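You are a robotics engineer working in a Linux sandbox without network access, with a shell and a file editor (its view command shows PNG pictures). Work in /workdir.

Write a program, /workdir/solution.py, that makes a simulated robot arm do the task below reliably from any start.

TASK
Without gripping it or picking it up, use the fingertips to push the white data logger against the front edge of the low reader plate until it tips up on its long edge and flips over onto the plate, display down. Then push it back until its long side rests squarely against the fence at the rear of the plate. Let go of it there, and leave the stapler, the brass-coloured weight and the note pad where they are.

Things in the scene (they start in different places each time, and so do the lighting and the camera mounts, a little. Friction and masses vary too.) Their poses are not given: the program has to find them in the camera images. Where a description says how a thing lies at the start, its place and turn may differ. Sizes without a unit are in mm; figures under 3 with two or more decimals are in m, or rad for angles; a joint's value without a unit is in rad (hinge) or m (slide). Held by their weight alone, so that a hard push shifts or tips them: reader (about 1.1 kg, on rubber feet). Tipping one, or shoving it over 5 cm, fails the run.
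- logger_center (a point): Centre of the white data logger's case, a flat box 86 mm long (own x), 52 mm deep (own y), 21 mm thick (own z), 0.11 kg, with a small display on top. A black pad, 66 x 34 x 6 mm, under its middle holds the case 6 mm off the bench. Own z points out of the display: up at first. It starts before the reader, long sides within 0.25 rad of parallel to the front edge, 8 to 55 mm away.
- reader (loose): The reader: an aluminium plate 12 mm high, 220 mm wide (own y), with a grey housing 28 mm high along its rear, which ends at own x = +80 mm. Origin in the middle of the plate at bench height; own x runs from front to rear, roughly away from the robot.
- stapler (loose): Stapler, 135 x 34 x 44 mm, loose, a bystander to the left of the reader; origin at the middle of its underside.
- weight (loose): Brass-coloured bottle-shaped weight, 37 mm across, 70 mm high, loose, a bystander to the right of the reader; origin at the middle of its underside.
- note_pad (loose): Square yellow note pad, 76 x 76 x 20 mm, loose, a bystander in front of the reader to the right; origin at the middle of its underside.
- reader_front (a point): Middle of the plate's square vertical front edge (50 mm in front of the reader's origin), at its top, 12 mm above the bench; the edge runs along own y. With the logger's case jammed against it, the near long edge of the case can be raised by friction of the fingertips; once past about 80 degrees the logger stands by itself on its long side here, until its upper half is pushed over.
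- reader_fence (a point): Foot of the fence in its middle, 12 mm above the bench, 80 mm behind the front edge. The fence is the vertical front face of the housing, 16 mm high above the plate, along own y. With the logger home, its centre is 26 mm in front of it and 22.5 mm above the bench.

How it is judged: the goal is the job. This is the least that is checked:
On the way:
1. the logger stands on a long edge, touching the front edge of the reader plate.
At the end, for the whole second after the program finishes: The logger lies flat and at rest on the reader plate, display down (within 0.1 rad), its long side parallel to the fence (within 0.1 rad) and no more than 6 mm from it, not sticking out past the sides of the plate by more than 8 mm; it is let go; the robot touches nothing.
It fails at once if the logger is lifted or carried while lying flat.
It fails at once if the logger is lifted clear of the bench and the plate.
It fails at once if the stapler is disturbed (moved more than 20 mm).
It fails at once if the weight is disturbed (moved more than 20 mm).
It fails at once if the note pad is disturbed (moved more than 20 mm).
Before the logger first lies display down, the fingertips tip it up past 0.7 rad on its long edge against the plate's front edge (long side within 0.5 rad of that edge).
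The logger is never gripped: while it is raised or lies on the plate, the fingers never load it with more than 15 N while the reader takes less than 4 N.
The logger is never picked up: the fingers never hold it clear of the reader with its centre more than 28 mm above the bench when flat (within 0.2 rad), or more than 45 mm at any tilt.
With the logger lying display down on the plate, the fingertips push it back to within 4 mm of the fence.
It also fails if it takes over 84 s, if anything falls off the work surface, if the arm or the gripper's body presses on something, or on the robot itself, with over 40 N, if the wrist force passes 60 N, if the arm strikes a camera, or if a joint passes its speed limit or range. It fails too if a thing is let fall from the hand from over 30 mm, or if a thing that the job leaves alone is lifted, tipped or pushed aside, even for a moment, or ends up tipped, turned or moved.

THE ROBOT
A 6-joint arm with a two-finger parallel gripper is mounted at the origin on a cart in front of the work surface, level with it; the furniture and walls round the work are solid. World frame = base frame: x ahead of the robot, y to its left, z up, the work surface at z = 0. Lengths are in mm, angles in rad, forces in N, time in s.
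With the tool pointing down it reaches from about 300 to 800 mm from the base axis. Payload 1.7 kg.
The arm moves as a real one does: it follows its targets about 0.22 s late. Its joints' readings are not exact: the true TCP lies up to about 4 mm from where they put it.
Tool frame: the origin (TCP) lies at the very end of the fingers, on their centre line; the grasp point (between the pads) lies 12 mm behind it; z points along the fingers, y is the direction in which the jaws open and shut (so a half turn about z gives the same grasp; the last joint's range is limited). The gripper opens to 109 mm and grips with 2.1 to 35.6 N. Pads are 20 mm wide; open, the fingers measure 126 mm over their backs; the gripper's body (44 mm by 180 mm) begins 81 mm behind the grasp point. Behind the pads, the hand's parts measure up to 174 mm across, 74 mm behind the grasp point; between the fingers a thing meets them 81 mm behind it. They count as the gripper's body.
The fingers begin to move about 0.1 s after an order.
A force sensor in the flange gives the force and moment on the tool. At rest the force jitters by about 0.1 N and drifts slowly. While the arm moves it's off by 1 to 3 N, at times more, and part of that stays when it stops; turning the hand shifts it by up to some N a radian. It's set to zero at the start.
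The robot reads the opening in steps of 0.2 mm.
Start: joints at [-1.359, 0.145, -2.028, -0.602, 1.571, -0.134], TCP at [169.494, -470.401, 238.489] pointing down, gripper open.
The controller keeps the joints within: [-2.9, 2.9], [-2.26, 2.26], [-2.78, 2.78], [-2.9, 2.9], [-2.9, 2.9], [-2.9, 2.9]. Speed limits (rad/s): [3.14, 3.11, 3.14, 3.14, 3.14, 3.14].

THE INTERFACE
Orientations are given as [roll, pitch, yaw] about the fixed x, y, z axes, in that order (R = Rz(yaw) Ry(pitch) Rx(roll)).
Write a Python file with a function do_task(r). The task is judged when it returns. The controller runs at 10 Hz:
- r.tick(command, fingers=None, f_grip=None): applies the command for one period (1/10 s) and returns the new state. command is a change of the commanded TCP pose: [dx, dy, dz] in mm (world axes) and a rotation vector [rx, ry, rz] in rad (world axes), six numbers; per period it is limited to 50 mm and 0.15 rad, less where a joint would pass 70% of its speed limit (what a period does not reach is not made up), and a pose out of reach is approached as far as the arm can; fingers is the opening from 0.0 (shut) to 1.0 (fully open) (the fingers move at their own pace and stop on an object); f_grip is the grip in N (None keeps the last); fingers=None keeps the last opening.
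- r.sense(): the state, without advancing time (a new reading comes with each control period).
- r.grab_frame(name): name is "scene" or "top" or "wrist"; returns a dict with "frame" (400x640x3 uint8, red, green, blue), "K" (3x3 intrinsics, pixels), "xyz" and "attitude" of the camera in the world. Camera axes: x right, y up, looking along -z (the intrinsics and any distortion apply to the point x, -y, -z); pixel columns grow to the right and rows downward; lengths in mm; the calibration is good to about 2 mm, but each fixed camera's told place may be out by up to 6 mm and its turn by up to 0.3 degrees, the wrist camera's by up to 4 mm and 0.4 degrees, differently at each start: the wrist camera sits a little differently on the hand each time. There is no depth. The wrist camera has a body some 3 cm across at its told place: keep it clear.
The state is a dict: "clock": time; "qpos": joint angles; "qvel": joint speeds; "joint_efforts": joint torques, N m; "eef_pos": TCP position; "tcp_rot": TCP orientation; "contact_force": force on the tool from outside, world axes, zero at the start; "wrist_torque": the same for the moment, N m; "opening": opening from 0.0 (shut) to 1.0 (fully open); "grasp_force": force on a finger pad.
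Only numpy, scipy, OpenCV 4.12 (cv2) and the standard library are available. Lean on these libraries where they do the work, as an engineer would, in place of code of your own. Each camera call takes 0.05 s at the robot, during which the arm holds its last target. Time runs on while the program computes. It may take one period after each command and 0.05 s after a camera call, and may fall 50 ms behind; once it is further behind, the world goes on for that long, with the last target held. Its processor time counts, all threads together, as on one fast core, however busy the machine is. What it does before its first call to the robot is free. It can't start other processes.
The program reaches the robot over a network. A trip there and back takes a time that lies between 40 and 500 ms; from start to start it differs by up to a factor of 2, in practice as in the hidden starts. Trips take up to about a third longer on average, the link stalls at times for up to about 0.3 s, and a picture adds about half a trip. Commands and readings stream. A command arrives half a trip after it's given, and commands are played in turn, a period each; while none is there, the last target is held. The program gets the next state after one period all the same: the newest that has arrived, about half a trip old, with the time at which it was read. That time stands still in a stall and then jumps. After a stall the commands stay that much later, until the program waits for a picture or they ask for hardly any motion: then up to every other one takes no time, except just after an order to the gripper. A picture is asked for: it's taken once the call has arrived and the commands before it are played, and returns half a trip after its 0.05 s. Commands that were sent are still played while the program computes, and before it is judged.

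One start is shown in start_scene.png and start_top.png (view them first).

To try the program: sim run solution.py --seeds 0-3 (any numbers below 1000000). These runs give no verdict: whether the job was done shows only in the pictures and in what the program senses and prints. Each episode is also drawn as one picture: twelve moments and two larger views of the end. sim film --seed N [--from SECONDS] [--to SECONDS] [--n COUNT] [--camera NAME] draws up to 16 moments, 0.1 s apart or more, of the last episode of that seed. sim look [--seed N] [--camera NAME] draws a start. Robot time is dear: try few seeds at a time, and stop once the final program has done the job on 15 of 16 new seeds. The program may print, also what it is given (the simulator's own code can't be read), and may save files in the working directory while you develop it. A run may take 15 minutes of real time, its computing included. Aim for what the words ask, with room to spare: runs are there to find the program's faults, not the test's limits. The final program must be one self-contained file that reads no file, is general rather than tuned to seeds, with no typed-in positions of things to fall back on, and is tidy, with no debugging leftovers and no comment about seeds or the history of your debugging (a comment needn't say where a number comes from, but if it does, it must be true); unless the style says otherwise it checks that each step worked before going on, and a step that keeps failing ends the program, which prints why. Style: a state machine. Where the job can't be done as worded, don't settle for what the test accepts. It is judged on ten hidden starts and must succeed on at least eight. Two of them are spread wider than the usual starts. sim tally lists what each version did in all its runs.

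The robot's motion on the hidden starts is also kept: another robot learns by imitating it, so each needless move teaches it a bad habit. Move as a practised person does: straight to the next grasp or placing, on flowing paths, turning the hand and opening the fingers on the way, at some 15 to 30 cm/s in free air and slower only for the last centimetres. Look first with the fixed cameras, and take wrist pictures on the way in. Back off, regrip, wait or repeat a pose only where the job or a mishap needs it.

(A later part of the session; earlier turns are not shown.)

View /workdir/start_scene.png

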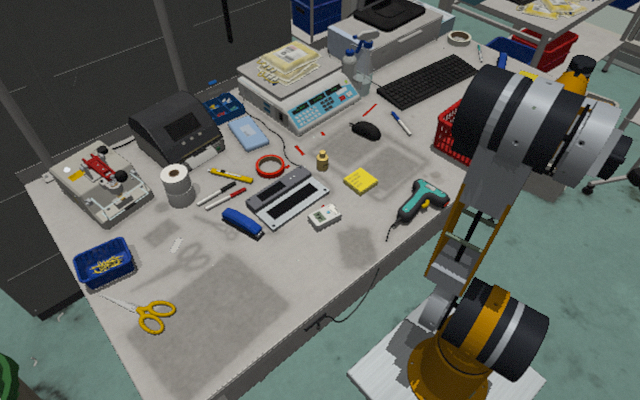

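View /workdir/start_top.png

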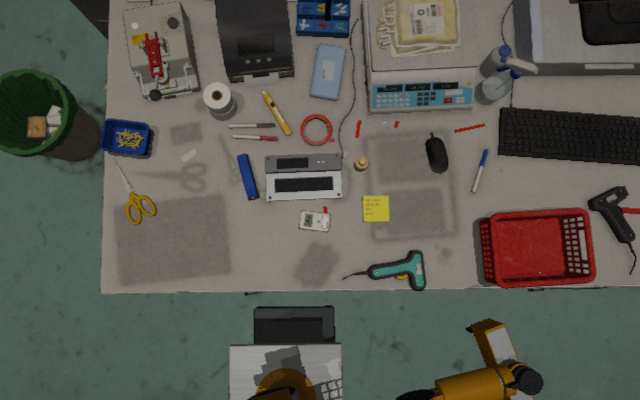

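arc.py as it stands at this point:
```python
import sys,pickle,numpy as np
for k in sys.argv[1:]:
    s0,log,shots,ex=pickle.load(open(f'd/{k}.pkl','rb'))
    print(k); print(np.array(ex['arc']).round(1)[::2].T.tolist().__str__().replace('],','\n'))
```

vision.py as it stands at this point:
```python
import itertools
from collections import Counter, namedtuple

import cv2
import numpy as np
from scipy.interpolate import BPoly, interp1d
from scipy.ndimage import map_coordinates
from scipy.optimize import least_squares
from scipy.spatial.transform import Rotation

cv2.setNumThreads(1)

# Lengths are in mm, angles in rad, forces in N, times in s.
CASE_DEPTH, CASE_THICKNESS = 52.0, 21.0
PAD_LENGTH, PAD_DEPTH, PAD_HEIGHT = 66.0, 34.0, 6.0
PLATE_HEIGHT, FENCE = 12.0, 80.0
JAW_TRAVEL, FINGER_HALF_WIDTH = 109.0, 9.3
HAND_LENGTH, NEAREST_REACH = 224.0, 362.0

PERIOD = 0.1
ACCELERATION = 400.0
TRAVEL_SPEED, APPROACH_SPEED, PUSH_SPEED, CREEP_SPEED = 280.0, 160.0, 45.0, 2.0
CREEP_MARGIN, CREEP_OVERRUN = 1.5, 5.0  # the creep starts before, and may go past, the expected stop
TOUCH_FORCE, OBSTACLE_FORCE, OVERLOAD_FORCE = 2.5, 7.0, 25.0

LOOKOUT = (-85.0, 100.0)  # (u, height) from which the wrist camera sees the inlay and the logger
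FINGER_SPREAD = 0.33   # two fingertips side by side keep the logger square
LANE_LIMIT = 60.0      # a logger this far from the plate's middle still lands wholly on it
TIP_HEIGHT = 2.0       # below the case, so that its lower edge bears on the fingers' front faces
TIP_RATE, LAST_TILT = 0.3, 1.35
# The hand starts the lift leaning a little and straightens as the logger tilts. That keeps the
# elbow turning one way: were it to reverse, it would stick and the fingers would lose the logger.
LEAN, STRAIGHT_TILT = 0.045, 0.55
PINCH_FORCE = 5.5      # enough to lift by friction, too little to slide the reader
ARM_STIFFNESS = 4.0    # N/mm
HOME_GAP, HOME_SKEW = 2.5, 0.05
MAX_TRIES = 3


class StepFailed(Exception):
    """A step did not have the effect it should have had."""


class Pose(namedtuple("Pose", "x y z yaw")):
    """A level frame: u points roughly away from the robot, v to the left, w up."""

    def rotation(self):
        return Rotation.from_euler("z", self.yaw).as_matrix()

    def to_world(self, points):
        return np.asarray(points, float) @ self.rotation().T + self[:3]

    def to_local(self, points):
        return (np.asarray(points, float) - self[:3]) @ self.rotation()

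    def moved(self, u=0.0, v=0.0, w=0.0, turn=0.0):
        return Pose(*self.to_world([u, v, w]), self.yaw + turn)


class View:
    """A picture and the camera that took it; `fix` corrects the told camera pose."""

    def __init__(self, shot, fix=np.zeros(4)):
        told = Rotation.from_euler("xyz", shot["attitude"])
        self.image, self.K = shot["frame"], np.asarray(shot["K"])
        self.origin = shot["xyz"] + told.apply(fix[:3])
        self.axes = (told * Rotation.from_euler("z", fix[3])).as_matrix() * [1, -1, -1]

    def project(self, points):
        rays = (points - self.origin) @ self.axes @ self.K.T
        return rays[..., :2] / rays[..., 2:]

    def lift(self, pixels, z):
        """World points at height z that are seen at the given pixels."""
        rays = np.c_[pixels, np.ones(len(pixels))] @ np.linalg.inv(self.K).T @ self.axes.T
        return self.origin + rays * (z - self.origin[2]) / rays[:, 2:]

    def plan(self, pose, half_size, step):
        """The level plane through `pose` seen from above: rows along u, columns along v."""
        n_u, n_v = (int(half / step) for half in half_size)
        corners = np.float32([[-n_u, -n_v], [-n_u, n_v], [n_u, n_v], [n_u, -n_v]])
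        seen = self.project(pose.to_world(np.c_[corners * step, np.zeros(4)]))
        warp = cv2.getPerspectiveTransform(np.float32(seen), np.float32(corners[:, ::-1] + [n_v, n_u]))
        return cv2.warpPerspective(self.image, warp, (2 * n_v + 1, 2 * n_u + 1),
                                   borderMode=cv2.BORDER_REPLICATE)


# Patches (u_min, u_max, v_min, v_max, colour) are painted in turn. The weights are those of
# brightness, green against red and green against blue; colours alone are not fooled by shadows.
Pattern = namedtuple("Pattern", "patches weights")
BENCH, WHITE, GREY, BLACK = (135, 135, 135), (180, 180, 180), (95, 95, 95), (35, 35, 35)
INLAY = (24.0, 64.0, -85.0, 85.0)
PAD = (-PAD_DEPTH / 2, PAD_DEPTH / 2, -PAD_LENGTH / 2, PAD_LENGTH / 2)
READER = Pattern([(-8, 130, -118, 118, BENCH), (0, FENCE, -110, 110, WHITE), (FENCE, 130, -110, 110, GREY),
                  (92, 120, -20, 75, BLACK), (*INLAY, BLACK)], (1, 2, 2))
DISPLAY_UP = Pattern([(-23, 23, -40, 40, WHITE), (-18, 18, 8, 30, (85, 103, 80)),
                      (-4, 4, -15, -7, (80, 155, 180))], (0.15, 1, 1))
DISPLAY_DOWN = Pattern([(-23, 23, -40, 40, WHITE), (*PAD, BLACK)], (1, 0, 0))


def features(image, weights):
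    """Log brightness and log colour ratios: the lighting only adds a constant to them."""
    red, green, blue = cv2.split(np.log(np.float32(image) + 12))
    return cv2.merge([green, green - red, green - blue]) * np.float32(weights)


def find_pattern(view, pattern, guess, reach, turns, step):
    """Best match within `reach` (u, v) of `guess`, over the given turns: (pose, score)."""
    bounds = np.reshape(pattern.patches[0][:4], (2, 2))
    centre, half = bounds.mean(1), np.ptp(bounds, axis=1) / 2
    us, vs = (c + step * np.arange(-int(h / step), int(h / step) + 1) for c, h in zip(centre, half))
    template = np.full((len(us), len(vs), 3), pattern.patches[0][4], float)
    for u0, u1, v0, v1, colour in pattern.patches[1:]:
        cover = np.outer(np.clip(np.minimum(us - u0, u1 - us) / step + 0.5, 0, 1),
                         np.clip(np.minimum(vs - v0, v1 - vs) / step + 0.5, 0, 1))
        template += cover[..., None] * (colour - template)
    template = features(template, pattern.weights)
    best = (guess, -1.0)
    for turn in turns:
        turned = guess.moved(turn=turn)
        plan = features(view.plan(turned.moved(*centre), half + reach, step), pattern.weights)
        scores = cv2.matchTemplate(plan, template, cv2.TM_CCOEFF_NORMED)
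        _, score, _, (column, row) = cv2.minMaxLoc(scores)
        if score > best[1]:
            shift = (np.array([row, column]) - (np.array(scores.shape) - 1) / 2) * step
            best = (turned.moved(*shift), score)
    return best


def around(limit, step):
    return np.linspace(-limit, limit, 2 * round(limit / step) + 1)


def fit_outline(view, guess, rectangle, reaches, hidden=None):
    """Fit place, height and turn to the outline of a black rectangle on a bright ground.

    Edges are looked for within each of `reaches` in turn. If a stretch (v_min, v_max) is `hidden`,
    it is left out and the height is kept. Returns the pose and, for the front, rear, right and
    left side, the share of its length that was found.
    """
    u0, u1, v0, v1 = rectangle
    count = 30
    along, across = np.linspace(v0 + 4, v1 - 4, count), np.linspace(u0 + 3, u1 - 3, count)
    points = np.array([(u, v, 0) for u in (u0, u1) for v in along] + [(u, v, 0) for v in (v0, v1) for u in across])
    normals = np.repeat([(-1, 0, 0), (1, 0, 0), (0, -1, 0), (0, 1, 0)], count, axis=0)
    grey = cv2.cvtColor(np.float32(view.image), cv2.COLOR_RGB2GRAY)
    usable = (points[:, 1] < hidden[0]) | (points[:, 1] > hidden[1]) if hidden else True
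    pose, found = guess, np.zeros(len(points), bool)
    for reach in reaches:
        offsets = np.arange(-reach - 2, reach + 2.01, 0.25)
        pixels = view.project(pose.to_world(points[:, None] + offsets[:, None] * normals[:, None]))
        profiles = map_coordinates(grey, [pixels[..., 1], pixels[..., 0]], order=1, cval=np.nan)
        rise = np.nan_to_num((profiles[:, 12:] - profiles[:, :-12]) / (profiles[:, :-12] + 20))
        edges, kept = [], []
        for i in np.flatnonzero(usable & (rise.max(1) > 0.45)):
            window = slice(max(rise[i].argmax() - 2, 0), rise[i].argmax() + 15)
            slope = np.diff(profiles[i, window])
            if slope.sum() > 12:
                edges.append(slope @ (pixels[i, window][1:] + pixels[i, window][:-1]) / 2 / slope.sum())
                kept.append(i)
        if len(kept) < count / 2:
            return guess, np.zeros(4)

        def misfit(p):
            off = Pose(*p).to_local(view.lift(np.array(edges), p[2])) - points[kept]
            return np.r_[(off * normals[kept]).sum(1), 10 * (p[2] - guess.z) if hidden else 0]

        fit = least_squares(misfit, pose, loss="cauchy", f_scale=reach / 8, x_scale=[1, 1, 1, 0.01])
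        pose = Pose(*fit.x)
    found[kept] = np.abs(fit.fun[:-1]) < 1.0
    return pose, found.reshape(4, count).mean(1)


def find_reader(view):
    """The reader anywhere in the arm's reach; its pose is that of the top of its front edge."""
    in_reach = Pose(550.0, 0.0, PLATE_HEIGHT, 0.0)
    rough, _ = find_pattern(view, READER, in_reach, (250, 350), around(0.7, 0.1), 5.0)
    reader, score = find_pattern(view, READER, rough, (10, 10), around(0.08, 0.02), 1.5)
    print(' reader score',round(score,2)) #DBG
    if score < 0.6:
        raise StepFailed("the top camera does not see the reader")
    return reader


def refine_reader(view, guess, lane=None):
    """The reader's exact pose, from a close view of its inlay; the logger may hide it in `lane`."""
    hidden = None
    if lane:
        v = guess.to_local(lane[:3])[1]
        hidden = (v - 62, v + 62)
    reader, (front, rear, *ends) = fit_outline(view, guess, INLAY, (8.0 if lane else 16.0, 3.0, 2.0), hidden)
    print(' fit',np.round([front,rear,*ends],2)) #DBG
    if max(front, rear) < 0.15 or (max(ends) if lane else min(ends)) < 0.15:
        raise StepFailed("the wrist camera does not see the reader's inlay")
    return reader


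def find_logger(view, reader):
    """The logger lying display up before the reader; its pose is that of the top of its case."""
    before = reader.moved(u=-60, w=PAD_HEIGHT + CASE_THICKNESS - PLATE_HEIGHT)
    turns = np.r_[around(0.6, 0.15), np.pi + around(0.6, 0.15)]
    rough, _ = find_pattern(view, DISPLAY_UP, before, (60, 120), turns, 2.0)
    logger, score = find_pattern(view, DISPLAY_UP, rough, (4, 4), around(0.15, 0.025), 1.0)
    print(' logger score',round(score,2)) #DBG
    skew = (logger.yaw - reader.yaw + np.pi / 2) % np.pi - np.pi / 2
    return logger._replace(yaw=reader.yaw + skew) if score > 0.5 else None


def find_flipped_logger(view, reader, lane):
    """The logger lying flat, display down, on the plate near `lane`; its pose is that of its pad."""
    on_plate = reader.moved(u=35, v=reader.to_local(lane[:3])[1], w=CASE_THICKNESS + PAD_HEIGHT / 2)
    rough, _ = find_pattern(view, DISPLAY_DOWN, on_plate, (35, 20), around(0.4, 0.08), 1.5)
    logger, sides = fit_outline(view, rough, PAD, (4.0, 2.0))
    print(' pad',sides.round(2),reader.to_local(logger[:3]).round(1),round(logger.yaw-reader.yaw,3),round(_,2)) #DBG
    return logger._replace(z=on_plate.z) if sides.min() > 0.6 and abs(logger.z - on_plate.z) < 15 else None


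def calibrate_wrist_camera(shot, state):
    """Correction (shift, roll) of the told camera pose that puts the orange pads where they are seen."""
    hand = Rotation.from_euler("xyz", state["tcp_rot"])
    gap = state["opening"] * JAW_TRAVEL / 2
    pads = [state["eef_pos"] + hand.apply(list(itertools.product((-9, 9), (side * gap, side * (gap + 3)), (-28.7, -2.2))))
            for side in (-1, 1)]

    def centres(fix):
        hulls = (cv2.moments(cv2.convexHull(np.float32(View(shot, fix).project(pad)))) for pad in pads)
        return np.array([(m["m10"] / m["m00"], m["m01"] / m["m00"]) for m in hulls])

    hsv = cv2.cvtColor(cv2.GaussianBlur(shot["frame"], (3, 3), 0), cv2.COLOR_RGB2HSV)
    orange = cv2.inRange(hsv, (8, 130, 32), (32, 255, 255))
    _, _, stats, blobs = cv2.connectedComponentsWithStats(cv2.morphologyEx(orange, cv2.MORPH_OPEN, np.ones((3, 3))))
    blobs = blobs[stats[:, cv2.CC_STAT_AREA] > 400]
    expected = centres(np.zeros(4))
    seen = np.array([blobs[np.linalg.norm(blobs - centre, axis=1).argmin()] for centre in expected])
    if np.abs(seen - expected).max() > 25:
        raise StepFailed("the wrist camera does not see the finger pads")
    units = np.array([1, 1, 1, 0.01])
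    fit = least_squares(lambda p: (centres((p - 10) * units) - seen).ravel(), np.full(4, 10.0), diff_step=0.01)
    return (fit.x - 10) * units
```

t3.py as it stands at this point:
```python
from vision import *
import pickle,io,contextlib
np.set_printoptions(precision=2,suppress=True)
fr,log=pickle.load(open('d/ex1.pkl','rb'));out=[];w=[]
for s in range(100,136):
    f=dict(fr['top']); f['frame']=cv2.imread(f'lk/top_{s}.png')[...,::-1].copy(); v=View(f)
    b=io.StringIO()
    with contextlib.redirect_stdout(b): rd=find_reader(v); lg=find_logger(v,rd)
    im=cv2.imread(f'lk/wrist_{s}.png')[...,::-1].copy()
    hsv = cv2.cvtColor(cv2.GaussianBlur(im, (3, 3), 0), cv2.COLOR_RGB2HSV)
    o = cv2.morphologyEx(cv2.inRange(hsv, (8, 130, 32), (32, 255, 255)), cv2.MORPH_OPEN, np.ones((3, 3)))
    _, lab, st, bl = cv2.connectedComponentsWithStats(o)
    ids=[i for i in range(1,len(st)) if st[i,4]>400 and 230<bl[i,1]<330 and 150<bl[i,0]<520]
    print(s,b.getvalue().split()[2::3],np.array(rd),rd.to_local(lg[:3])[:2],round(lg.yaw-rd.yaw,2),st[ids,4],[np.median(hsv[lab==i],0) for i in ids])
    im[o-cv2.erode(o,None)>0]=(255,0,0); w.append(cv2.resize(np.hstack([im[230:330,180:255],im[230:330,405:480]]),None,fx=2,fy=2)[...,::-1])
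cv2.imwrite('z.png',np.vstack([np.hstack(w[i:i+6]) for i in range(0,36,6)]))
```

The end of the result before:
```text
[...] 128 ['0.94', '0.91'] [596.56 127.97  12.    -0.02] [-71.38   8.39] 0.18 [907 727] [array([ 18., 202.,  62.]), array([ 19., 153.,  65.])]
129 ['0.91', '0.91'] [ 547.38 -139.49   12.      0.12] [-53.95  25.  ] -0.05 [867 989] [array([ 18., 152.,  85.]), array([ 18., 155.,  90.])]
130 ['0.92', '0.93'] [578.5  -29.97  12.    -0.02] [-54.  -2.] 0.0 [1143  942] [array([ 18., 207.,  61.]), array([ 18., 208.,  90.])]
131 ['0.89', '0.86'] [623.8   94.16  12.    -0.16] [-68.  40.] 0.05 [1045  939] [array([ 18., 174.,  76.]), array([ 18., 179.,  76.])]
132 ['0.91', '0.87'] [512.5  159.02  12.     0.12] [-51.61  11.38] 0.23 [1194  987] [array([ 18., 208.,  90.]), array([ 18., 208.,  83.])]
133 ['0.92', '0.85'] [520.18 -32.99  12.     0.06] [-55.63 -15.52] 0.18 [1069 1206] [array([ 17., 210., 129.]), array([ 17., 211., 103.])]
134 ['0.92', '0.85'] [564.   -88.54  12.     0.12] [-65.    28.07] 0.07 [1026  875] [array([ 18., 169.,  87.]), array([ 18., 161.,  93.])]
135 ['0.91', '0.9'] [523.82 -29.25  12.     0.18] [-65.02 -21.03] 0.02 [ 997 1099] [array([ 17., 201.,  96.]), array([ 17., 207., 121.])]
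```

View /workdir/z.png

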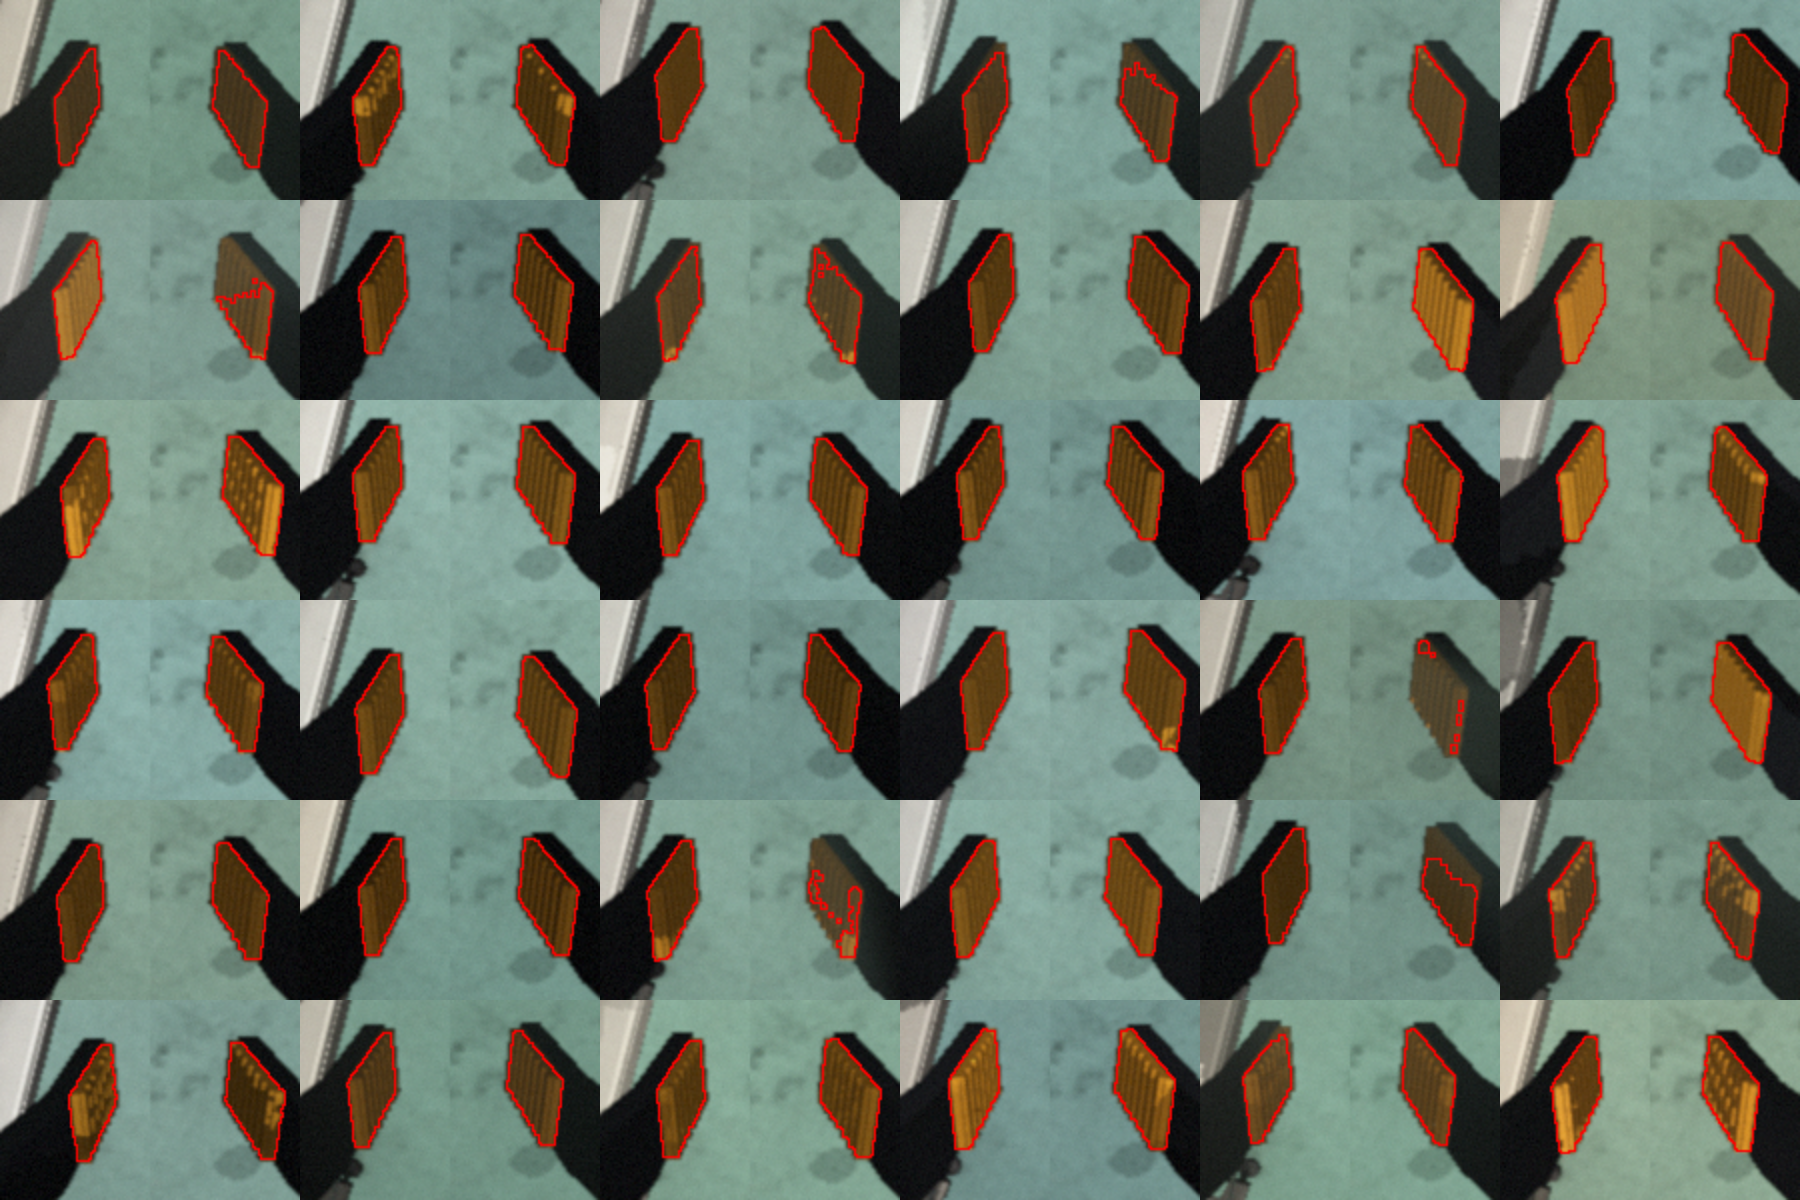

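```bash
cd /workdir; cp vision.py vision_old.py; python3 - <<'E'
s=open('vision.py').read()
a=s.index('    hsv = cv2.cvtColor(cv2.Gaussian');b=s.index('    units = np.array')
s=s[:a]+'''    seen = np.array([find_finger_pad(shot["frame"], centre) for centre in centres(np.zeros(4))])
'''+s[b:]
s=s.replace('''def calibrate_wrist_camera''','''def find_finger_pad(image, near):
    """Centre of the orange finger pad near a pixel. Red minus blue holds up under haze on the lens."""
    corner = np.int32(near) - (40, 55)
    red, _, blue = cv2.split(cv2.GaussianBlur(np.float32(image[corner[1]:, corner[0]:][:110, :80]), (3, 3), 0))
    orange = np.where(blue < 100, red - blue, 0)
    level = 14.0
    for _ in range(2):
        mask = cv2.morphologyEx(np.uint8(orange > level), cv2.MORPH_OPEN, np.ones((3, 3)))
        _, labels, stats, centres = cv2.connectedComponentsWithStats(mask)
        areas = np.r_[0, stats[1:, cv2.CC_STAT_AREA]]
        if areas.max() < 600:
            raise StepFailed("the wrist camera does not see the finger pads")
        level = 0.45 * np.percentile(orange[labels == areas.argmax()], 35)
    find_finger_pad.dbg=(corner,labels==areas.argmax()) #DBG
    return corner + centres[areas.argmax()]


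def calibrate_wrist_camera''')
open('vision.py','w').write(s)
E
cat > t4.py <<'E'
from vision import *
import vision_old,pickle,sys,vision
sys.modules['program']=vision
np.set_printoptions(precision=2,suppress=True)
for k in '16930 3202 18452 19120 93539 18250 92411'.split():
    s0,log,shots,ex=pickle.load(open(f'd/{k}.pkl','rb')); a=calibrate_wrist_camera(*shots[1][1:3]); b=vision_old.calibrate_wrist_camera(*shots[1][1:3]); print(k,a,(a-b)*[1,1,1,1000])
w=[]
for s in range(100,136):
    im=cv2.imread(f'lk/wrist_{s}.png')[...,::-1].copy(); o=np.zeros((400,640),'u1')
    for c in ((215,280),(445,280)):
        find_finger_pad(im,c); (x,y),m=find_finger_pad.dbg; o[y:y+110,x:x+80]=m
    im[o-cv2.erode(o,None)>0]=(255,0,0); w.append(cv2.resize(np.hstack([im[230:330,180:255],im[230:330,405:480]]),None,fx=2,fy=2)[...,::-1])
cv2.imwrite('z.png',np.vstack([np.hstack(w[i:i+6]) for i in range(0,36,6)]))
E
python3 t4.py
```

View /workdir/z.png

```text
16930 [ 2.34  2.84 -0.61 -0.  ] [-0.02  0.09  0.63 -1.  ]
3202 [-1.22  4.01  0.75  0.  ] [-0.07  0.18  0.62  0.1 ]
18452 [-0.48  1.43 -1.95 -0.  ] [-0.    0.24  0.78 -0.78]
19120 [-0.47 -0.26  2.13 -0.  ] [-0.1   0.09  0.38  0.37]
93539 [-1.6  -1.87  0.23  0.  ] [-0.14  0.2   0.66  1.28]
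18250 [ 0.61  1.58 -1.48 -0.  ] [-0.08  0.09  0.25  0.67]
92411 [ 0.61  2.34 -1.33  0.  ] [-0.06  0.21  0.59 -0.06]
```

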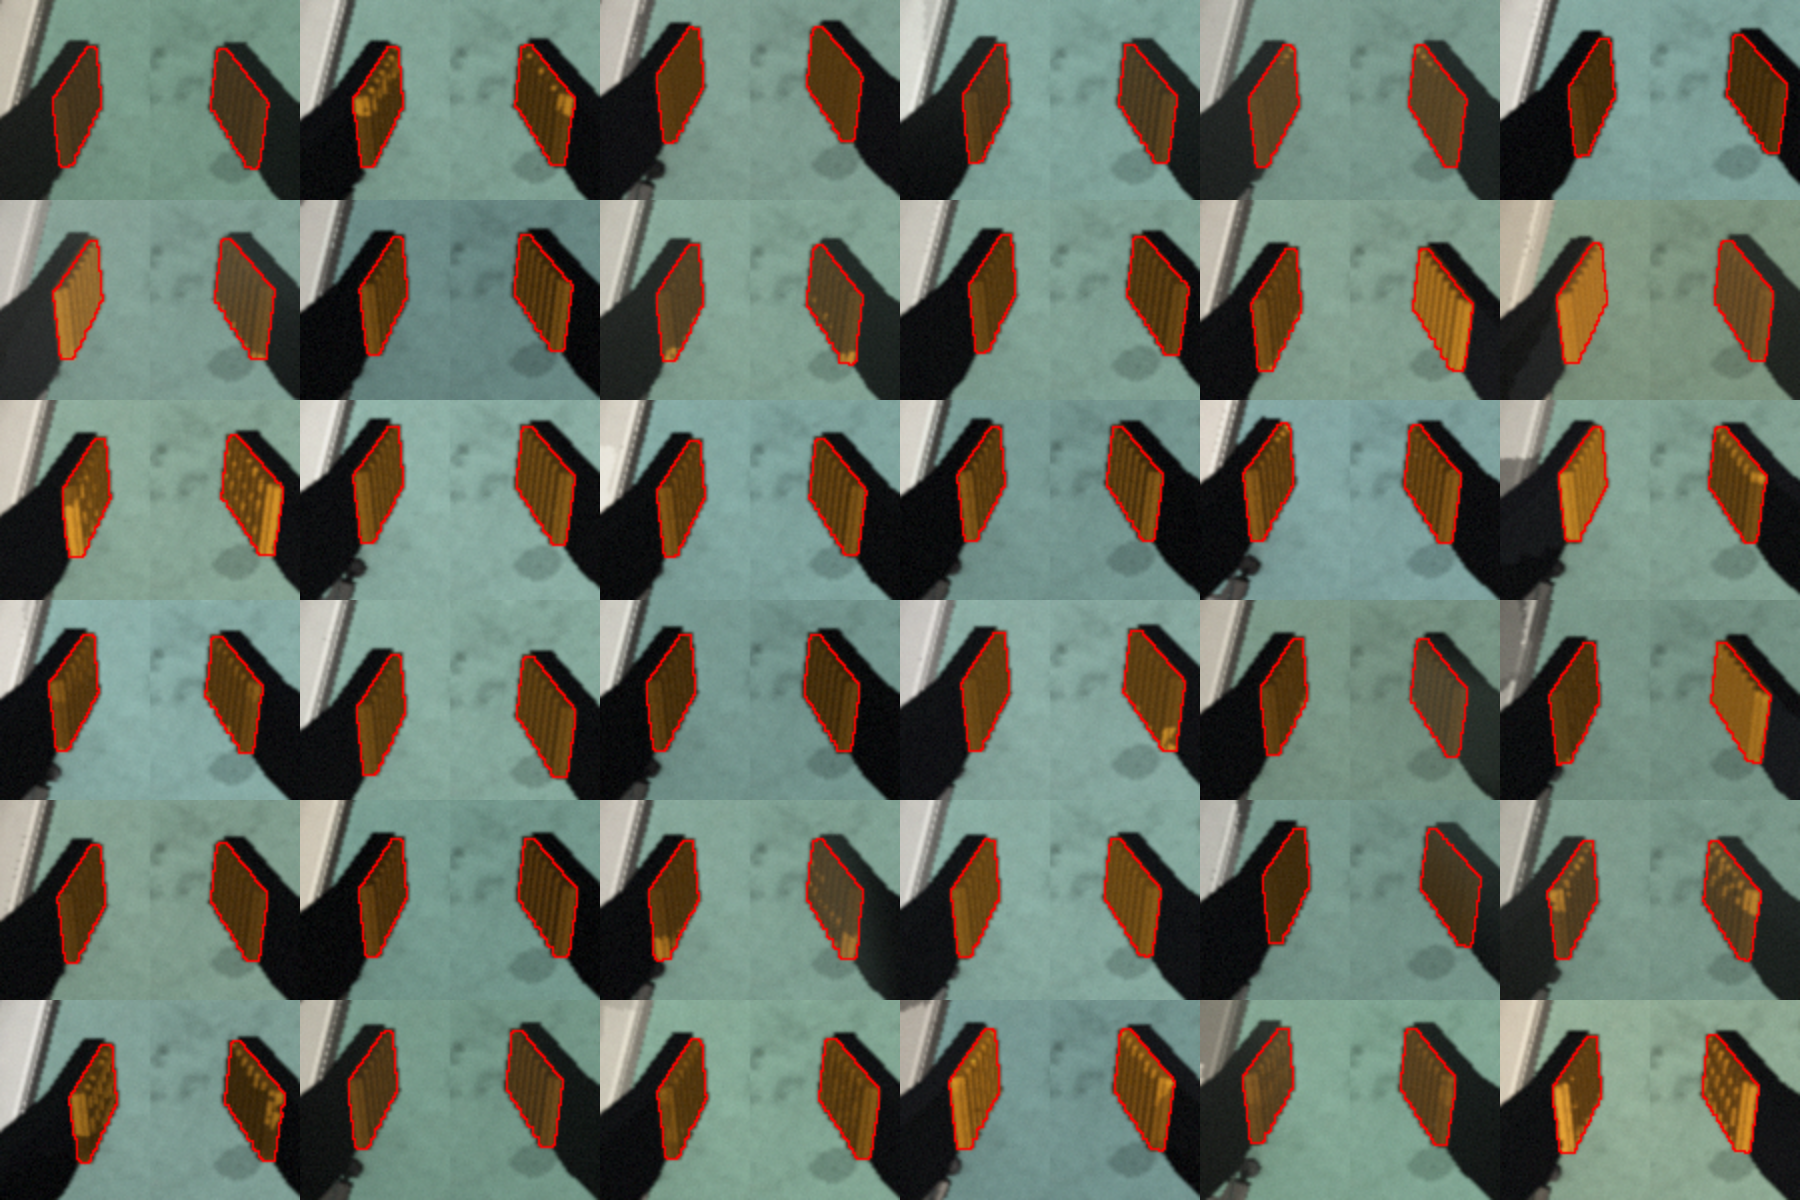

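```bash
cd /workdir; sed -i 's/(-28.7, -2.2)/(-28.2, -1.7)/; s/109.0, 9.3/109.0, 9.5/' vision.py; cat vision.py motion.py rec.py > dev.py;  sim run dev.py --seeds 106,112,117,122,126,131 > o.txt 2>&1; grep -v 'lineup\|^    [a-z_]* [0-9.]*$' o.txt; cat > arc.py <<'E'
import sys,pickle,numpy as np
for k in sys.argv[1:]:
    s0,log,shots,ex=pickle.load(open(f'd/{k}.pkl','rb'))
    a=np.array(ex['arc']); q=np.array([s['qpos'] for p,s in log]); z=np.array([s['eef_pos'][2] for p,s in log])
    print(k,'q3min %.2f zmin %.1f'%(q[:,2].min(),z.min()-ex['B'][2]),' '.join('%d:%.0f'%(t,f) for t,f in a[::2,1:3]))
E
python3 arc.py $(grep KEY o.txt | awk '{print $2}')
```

```text
seed 106: ran (18.66 s, 0.19 s of it while the program computed)
  peaks (forces smoothed over 0.04 s; joint_speed as a share of its limit): {'wrist_N': 11.09, 'joint_speed': 0.24}
  printed:
     reader score 0.91
     logger score 0.89
     fit [1.   0.   0.83 0.9 ]
     reader [515.47 -23.67  11.51  -5.57]
     logger score 0.87
     blocked [-62.26  -0.4    2.65] -0.76 [ 3.39  0.23 -2.16]
     fit [0.27 0.27 0.   1.  ]
     reader [515.2  -24.87  11.51  -7.14]
     pad [1. 1. 1. 1.] [ 41.7 -21.8  25.7] -0.003 0.94
     blocked [17.82 -0.47 18.69] -0.68 [ 3.91  0.37 -3.17]
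     fit [0.27 0.27 1.   1.  ]
     reader [515.27 -24.93  11.33  -5.46]
     pad [1. 1. 1. 1.] [ 54.  -21.7  25.5] -0.002 0.93
    Gap to the fence 0.0 mm, skew -0.002 rad.
    Done: the logger lies display down against the fence.
    KEY 83577
seed 112: ran (20.2 s, 0.26 s of it while the program computed)
  peaks (forces smoothed over 0.04 s; joint_speed as a share of its limit): {'wrist_N': 11.19, 'joint_speed': 0.47}
  printed:
     reader score 0.94
     logger score 0.9
     fit [1. 0. 1. 1.]
     reader [ 486.81  145.2     9.99 -180.67]
     logger score 0.9
     blocked [-62.6   -0.38   2.68] -1.1 [ 2.54 -0.36 -2.07]
     fit [0.27 0.27 1.   1.  ]
     reader [ 484.92  143.13   10.95 -179.99]
     pad [1. 1. 1. 1.] [41.3  6.6 25.6] -0.003 0.95
     blocked [18.74 -0.36 18.71] 0.24 [ 3.07  0.51 -2.26]
     fit [0.27 0.27 1.   1.  ]
     reader [ 485.25  142.95   11.38 -180.4 ]
     pad [1. 1. 1. 1.] [54.2  6.1 25.6] -0.001 0.92
    Gap to the fence -0.2 mm, skew -0.001 rad.
    Done: the logger lies display down against the fence.
    KEY 96554
seed 117: ran (18.53 s, 0.19 s of it while the program computed)
  peaks (forces smoothed over 0.04 s; joint_speed as a share of its limit): {'wrist_N': 11.59, 'joint_speed': 0.18}
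  printed:
     reader score 0.93
     logger score 0.92
     fit [1.   0.   0.8  0.87]
     reader [ 554.26 -201.34   11.11  -42.82]
     logger score 0.91
     blocked [-61.9   -0.48   2.67] -0.4 [ 3.99  0.19 -2.35]
     fit [0.27 0.27 1.   1.  ]
     reader [ 553.89 -202.45   10.95  -43.68]
     pad [1. 1. 1. 1.] [41.4 -7.9 25.5] -0.002 0.94
     blocked [18.23 -0.58 18.77] -0.27 [ 2.95 -0.01 -2.17]
     fit [0.23 0.23 1.   1.  ]
     reader [ 553.94 -202.49   10.94  -43.36]
     pad [1. 1. 1. 1.] [54.  -7.4 25.2] 0.005 0.92
    Gap to the fence -0.0 mm, skew 0.005 rad.
    Done: the logger lies display down against the fence.
    KEY 24515
seed 122: ran (18.87 s, 0.26 s of it while the program computed)
  peaks (forces smoothed over 0.04 s; joint_speed as a share of its limit): {'wrist_N': 11.3, 'joint_speed': 0.23}
  printed:
     reader score 0.94
     logger score 0.9
     fit [1.   0.   0.83 0.87]
     reader [ 535.21   13.59   11.39 -104.9 ]
     logger score 0.91
     blocked [-62.32  -0.15   2.29] -0.82 [ 3.41 -2.02  0.22]
     fit [0.27 0.27 1.   1.  ]
     reader [ 534.33   11.74   11.39 -104.5 ]
     pad [1. 1. 1. 1.] [41.   8.5 25.4] -0.001 0.93
     blocked [18.17 -0.25 18.73] -0.33 [ 4.   -0.02 -3.08]
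     fit [0.23 0.23 1.   1.  ]
     reader [ 534.47   11.69   11.56 -104.73]
     pad [1. 1. 1. 1.] [54.1  8.8 25.2] -0.001 0.95
    Gap to the fence -0.1 mm, skew -0.001 rad.
    Done: the logger lies display down against the fence.
    KEY 92946
seed 126: ran (19.26 s, 0.21 s of it while the program computed)
  peaks (forces smoothed over 0.04 s; joint_speed as a share of its limit): {'wrist_N': 12.78, 'joint_speed': 0.25}
  printed:
     reader score 0.93
     logger score 0.9
     fit [1.   0.   0.97 1.  ]
     reader [544.9   71.44  11.21 206.89]
     logger score 0.9
     blocked [-62.79  -0.36   2.46] -1.29 [ 3.01 -0.29  0.3 ]
     fit [0.3 0.3 0.  1. ]
     reader [544.47  69.6   11.21 206.56]
     pad [1. 1. 1. 1.] [ 40.5 -28.   25.9] 0.002 0.93
     blocked [17.71 -0.5  18.83] -0.79 [ 2.96 -0.27 -3.49]
     fit [0.3 0.3 0.  1. ]
     reader [544.56  69.63  11.2  207.63]
     pad [1. 1. 1. 1.] [ 53.8 -26.3  25.6] -0.0 0.93
    Gap to the fence 0.2 mm, skew -0.000 rad.
    Done: the logger lies display down against the fence.
    KEY 21852
seed 131: ran (20.01 s, 0.19 s of it while the program computed)
  peaks (forces smoothed over 0.04 s; joint_speed as a share of its limit): {'wrist_N': 10.85, 'joint_speed': 0.23}
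  printed:
     reader score 0.9
     logger score 0.87
     fit [1.   0.   0.87 0.93]
     reader [ 601.06   89.91   10.78 -127.  ]
     logger score 0.92
     blocked [-62.42  -0.38   2.56] -0.92 [ 4.42  0.06 -3.07]
     fit [0.4 0.4 1.  0. ]
     reader [ 599.89   87.8    10.77 -128.94]
     pad [1. 1. 1. 1.] [41.5 43.  25.6] 0.005 0.95
     blocked [18.39 -0.4  18.71] -0.11 [ 3.15 -0.55 -1.82]
     fit [0.4 0.4 1.  0. ]
     reader [ 600.09   87.4    10.77 -129.03]
     pad [1. 1. 1. 1.] [54.  43.1 26. ] 0.0 0.94
    Gap to the fence 0.0 mm, skew 0.000 rad.
    Done: the logger lies display down against the fence.
    KEY 88066
seed 106 drawn, picture: /workdir/pics/film_19_106.png
seed 112 drawn, picture: /workdir/pics/film_19_112.png
seed 117 drawn, picture: /workdir/pics/film_19_117.png
seed 122 drawn, picture: /workdir/pics/film_19_122.png
seed 126 drawn, picture: /workdir/pics/film_19_126.png
seed 131 drawn, picture: /workdir/pics/film_19_131.png
6 run
83577 q3min -2.57 zmin 1.7 0:3 0:6 0:6 2:5 5:6 9:5 12:5 16:6 19:6 22:6 26:7 29:8 33:8 37:8 40:7 44:7 48:3 51:1 55:0 58:-0 61:-0 65:-0 68:-0
96554 q3min -2.64 zmin 2.0 0:2 0:5 0:6 2:6 6:7 9:6 12:6 16:6 19:6 23:7 26:7 30:7 33:8 37:7 40:7 44:7 48:4 51:2 55:1 58:0 61:0 65:0 68:0
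24515 q3min -2.31 zmin 1.2 0:4 0:7 0:7 0:1 3:2 8:4 11:5 14:5 17:6 21:7 24:7 27:8 31:9 35:9 39:9 43:8 47:2 50:-1 54:-1 57:-1 61:-1 64:-1 67:-2
92946 q3min -2.60 zmin 1.5 0:3 0:5 0:4 3:5 6:5 9:5 13:5 16:6 19:6 23:7 26:6 30:7 33:7 37:7 41:7 45:6 49:5 52:2 55:1 58:1 62:1 65:0 69:1
21852 q3min -2.55 zmin 1.4 0:3 0:5 0:6 2:4 5:5 8:5 12:5 15:5 19:6 22:5 26:7 29:7 32:8 36:7 40:7 44:6 48:5 51:3 53:2 57:1 61:-0 64:-0 68:-1
88066 q3min -2.55 zmin 1.2 0:4 0:6 0:5 0:0 5:4 8:5 12:5 16:5 19:6 23:6 26:6 30:6 33:6 37:7 41:7 45:4 48:1 52:-0 55:-0 58:-0 62:-0 65:-1 69:-1
```

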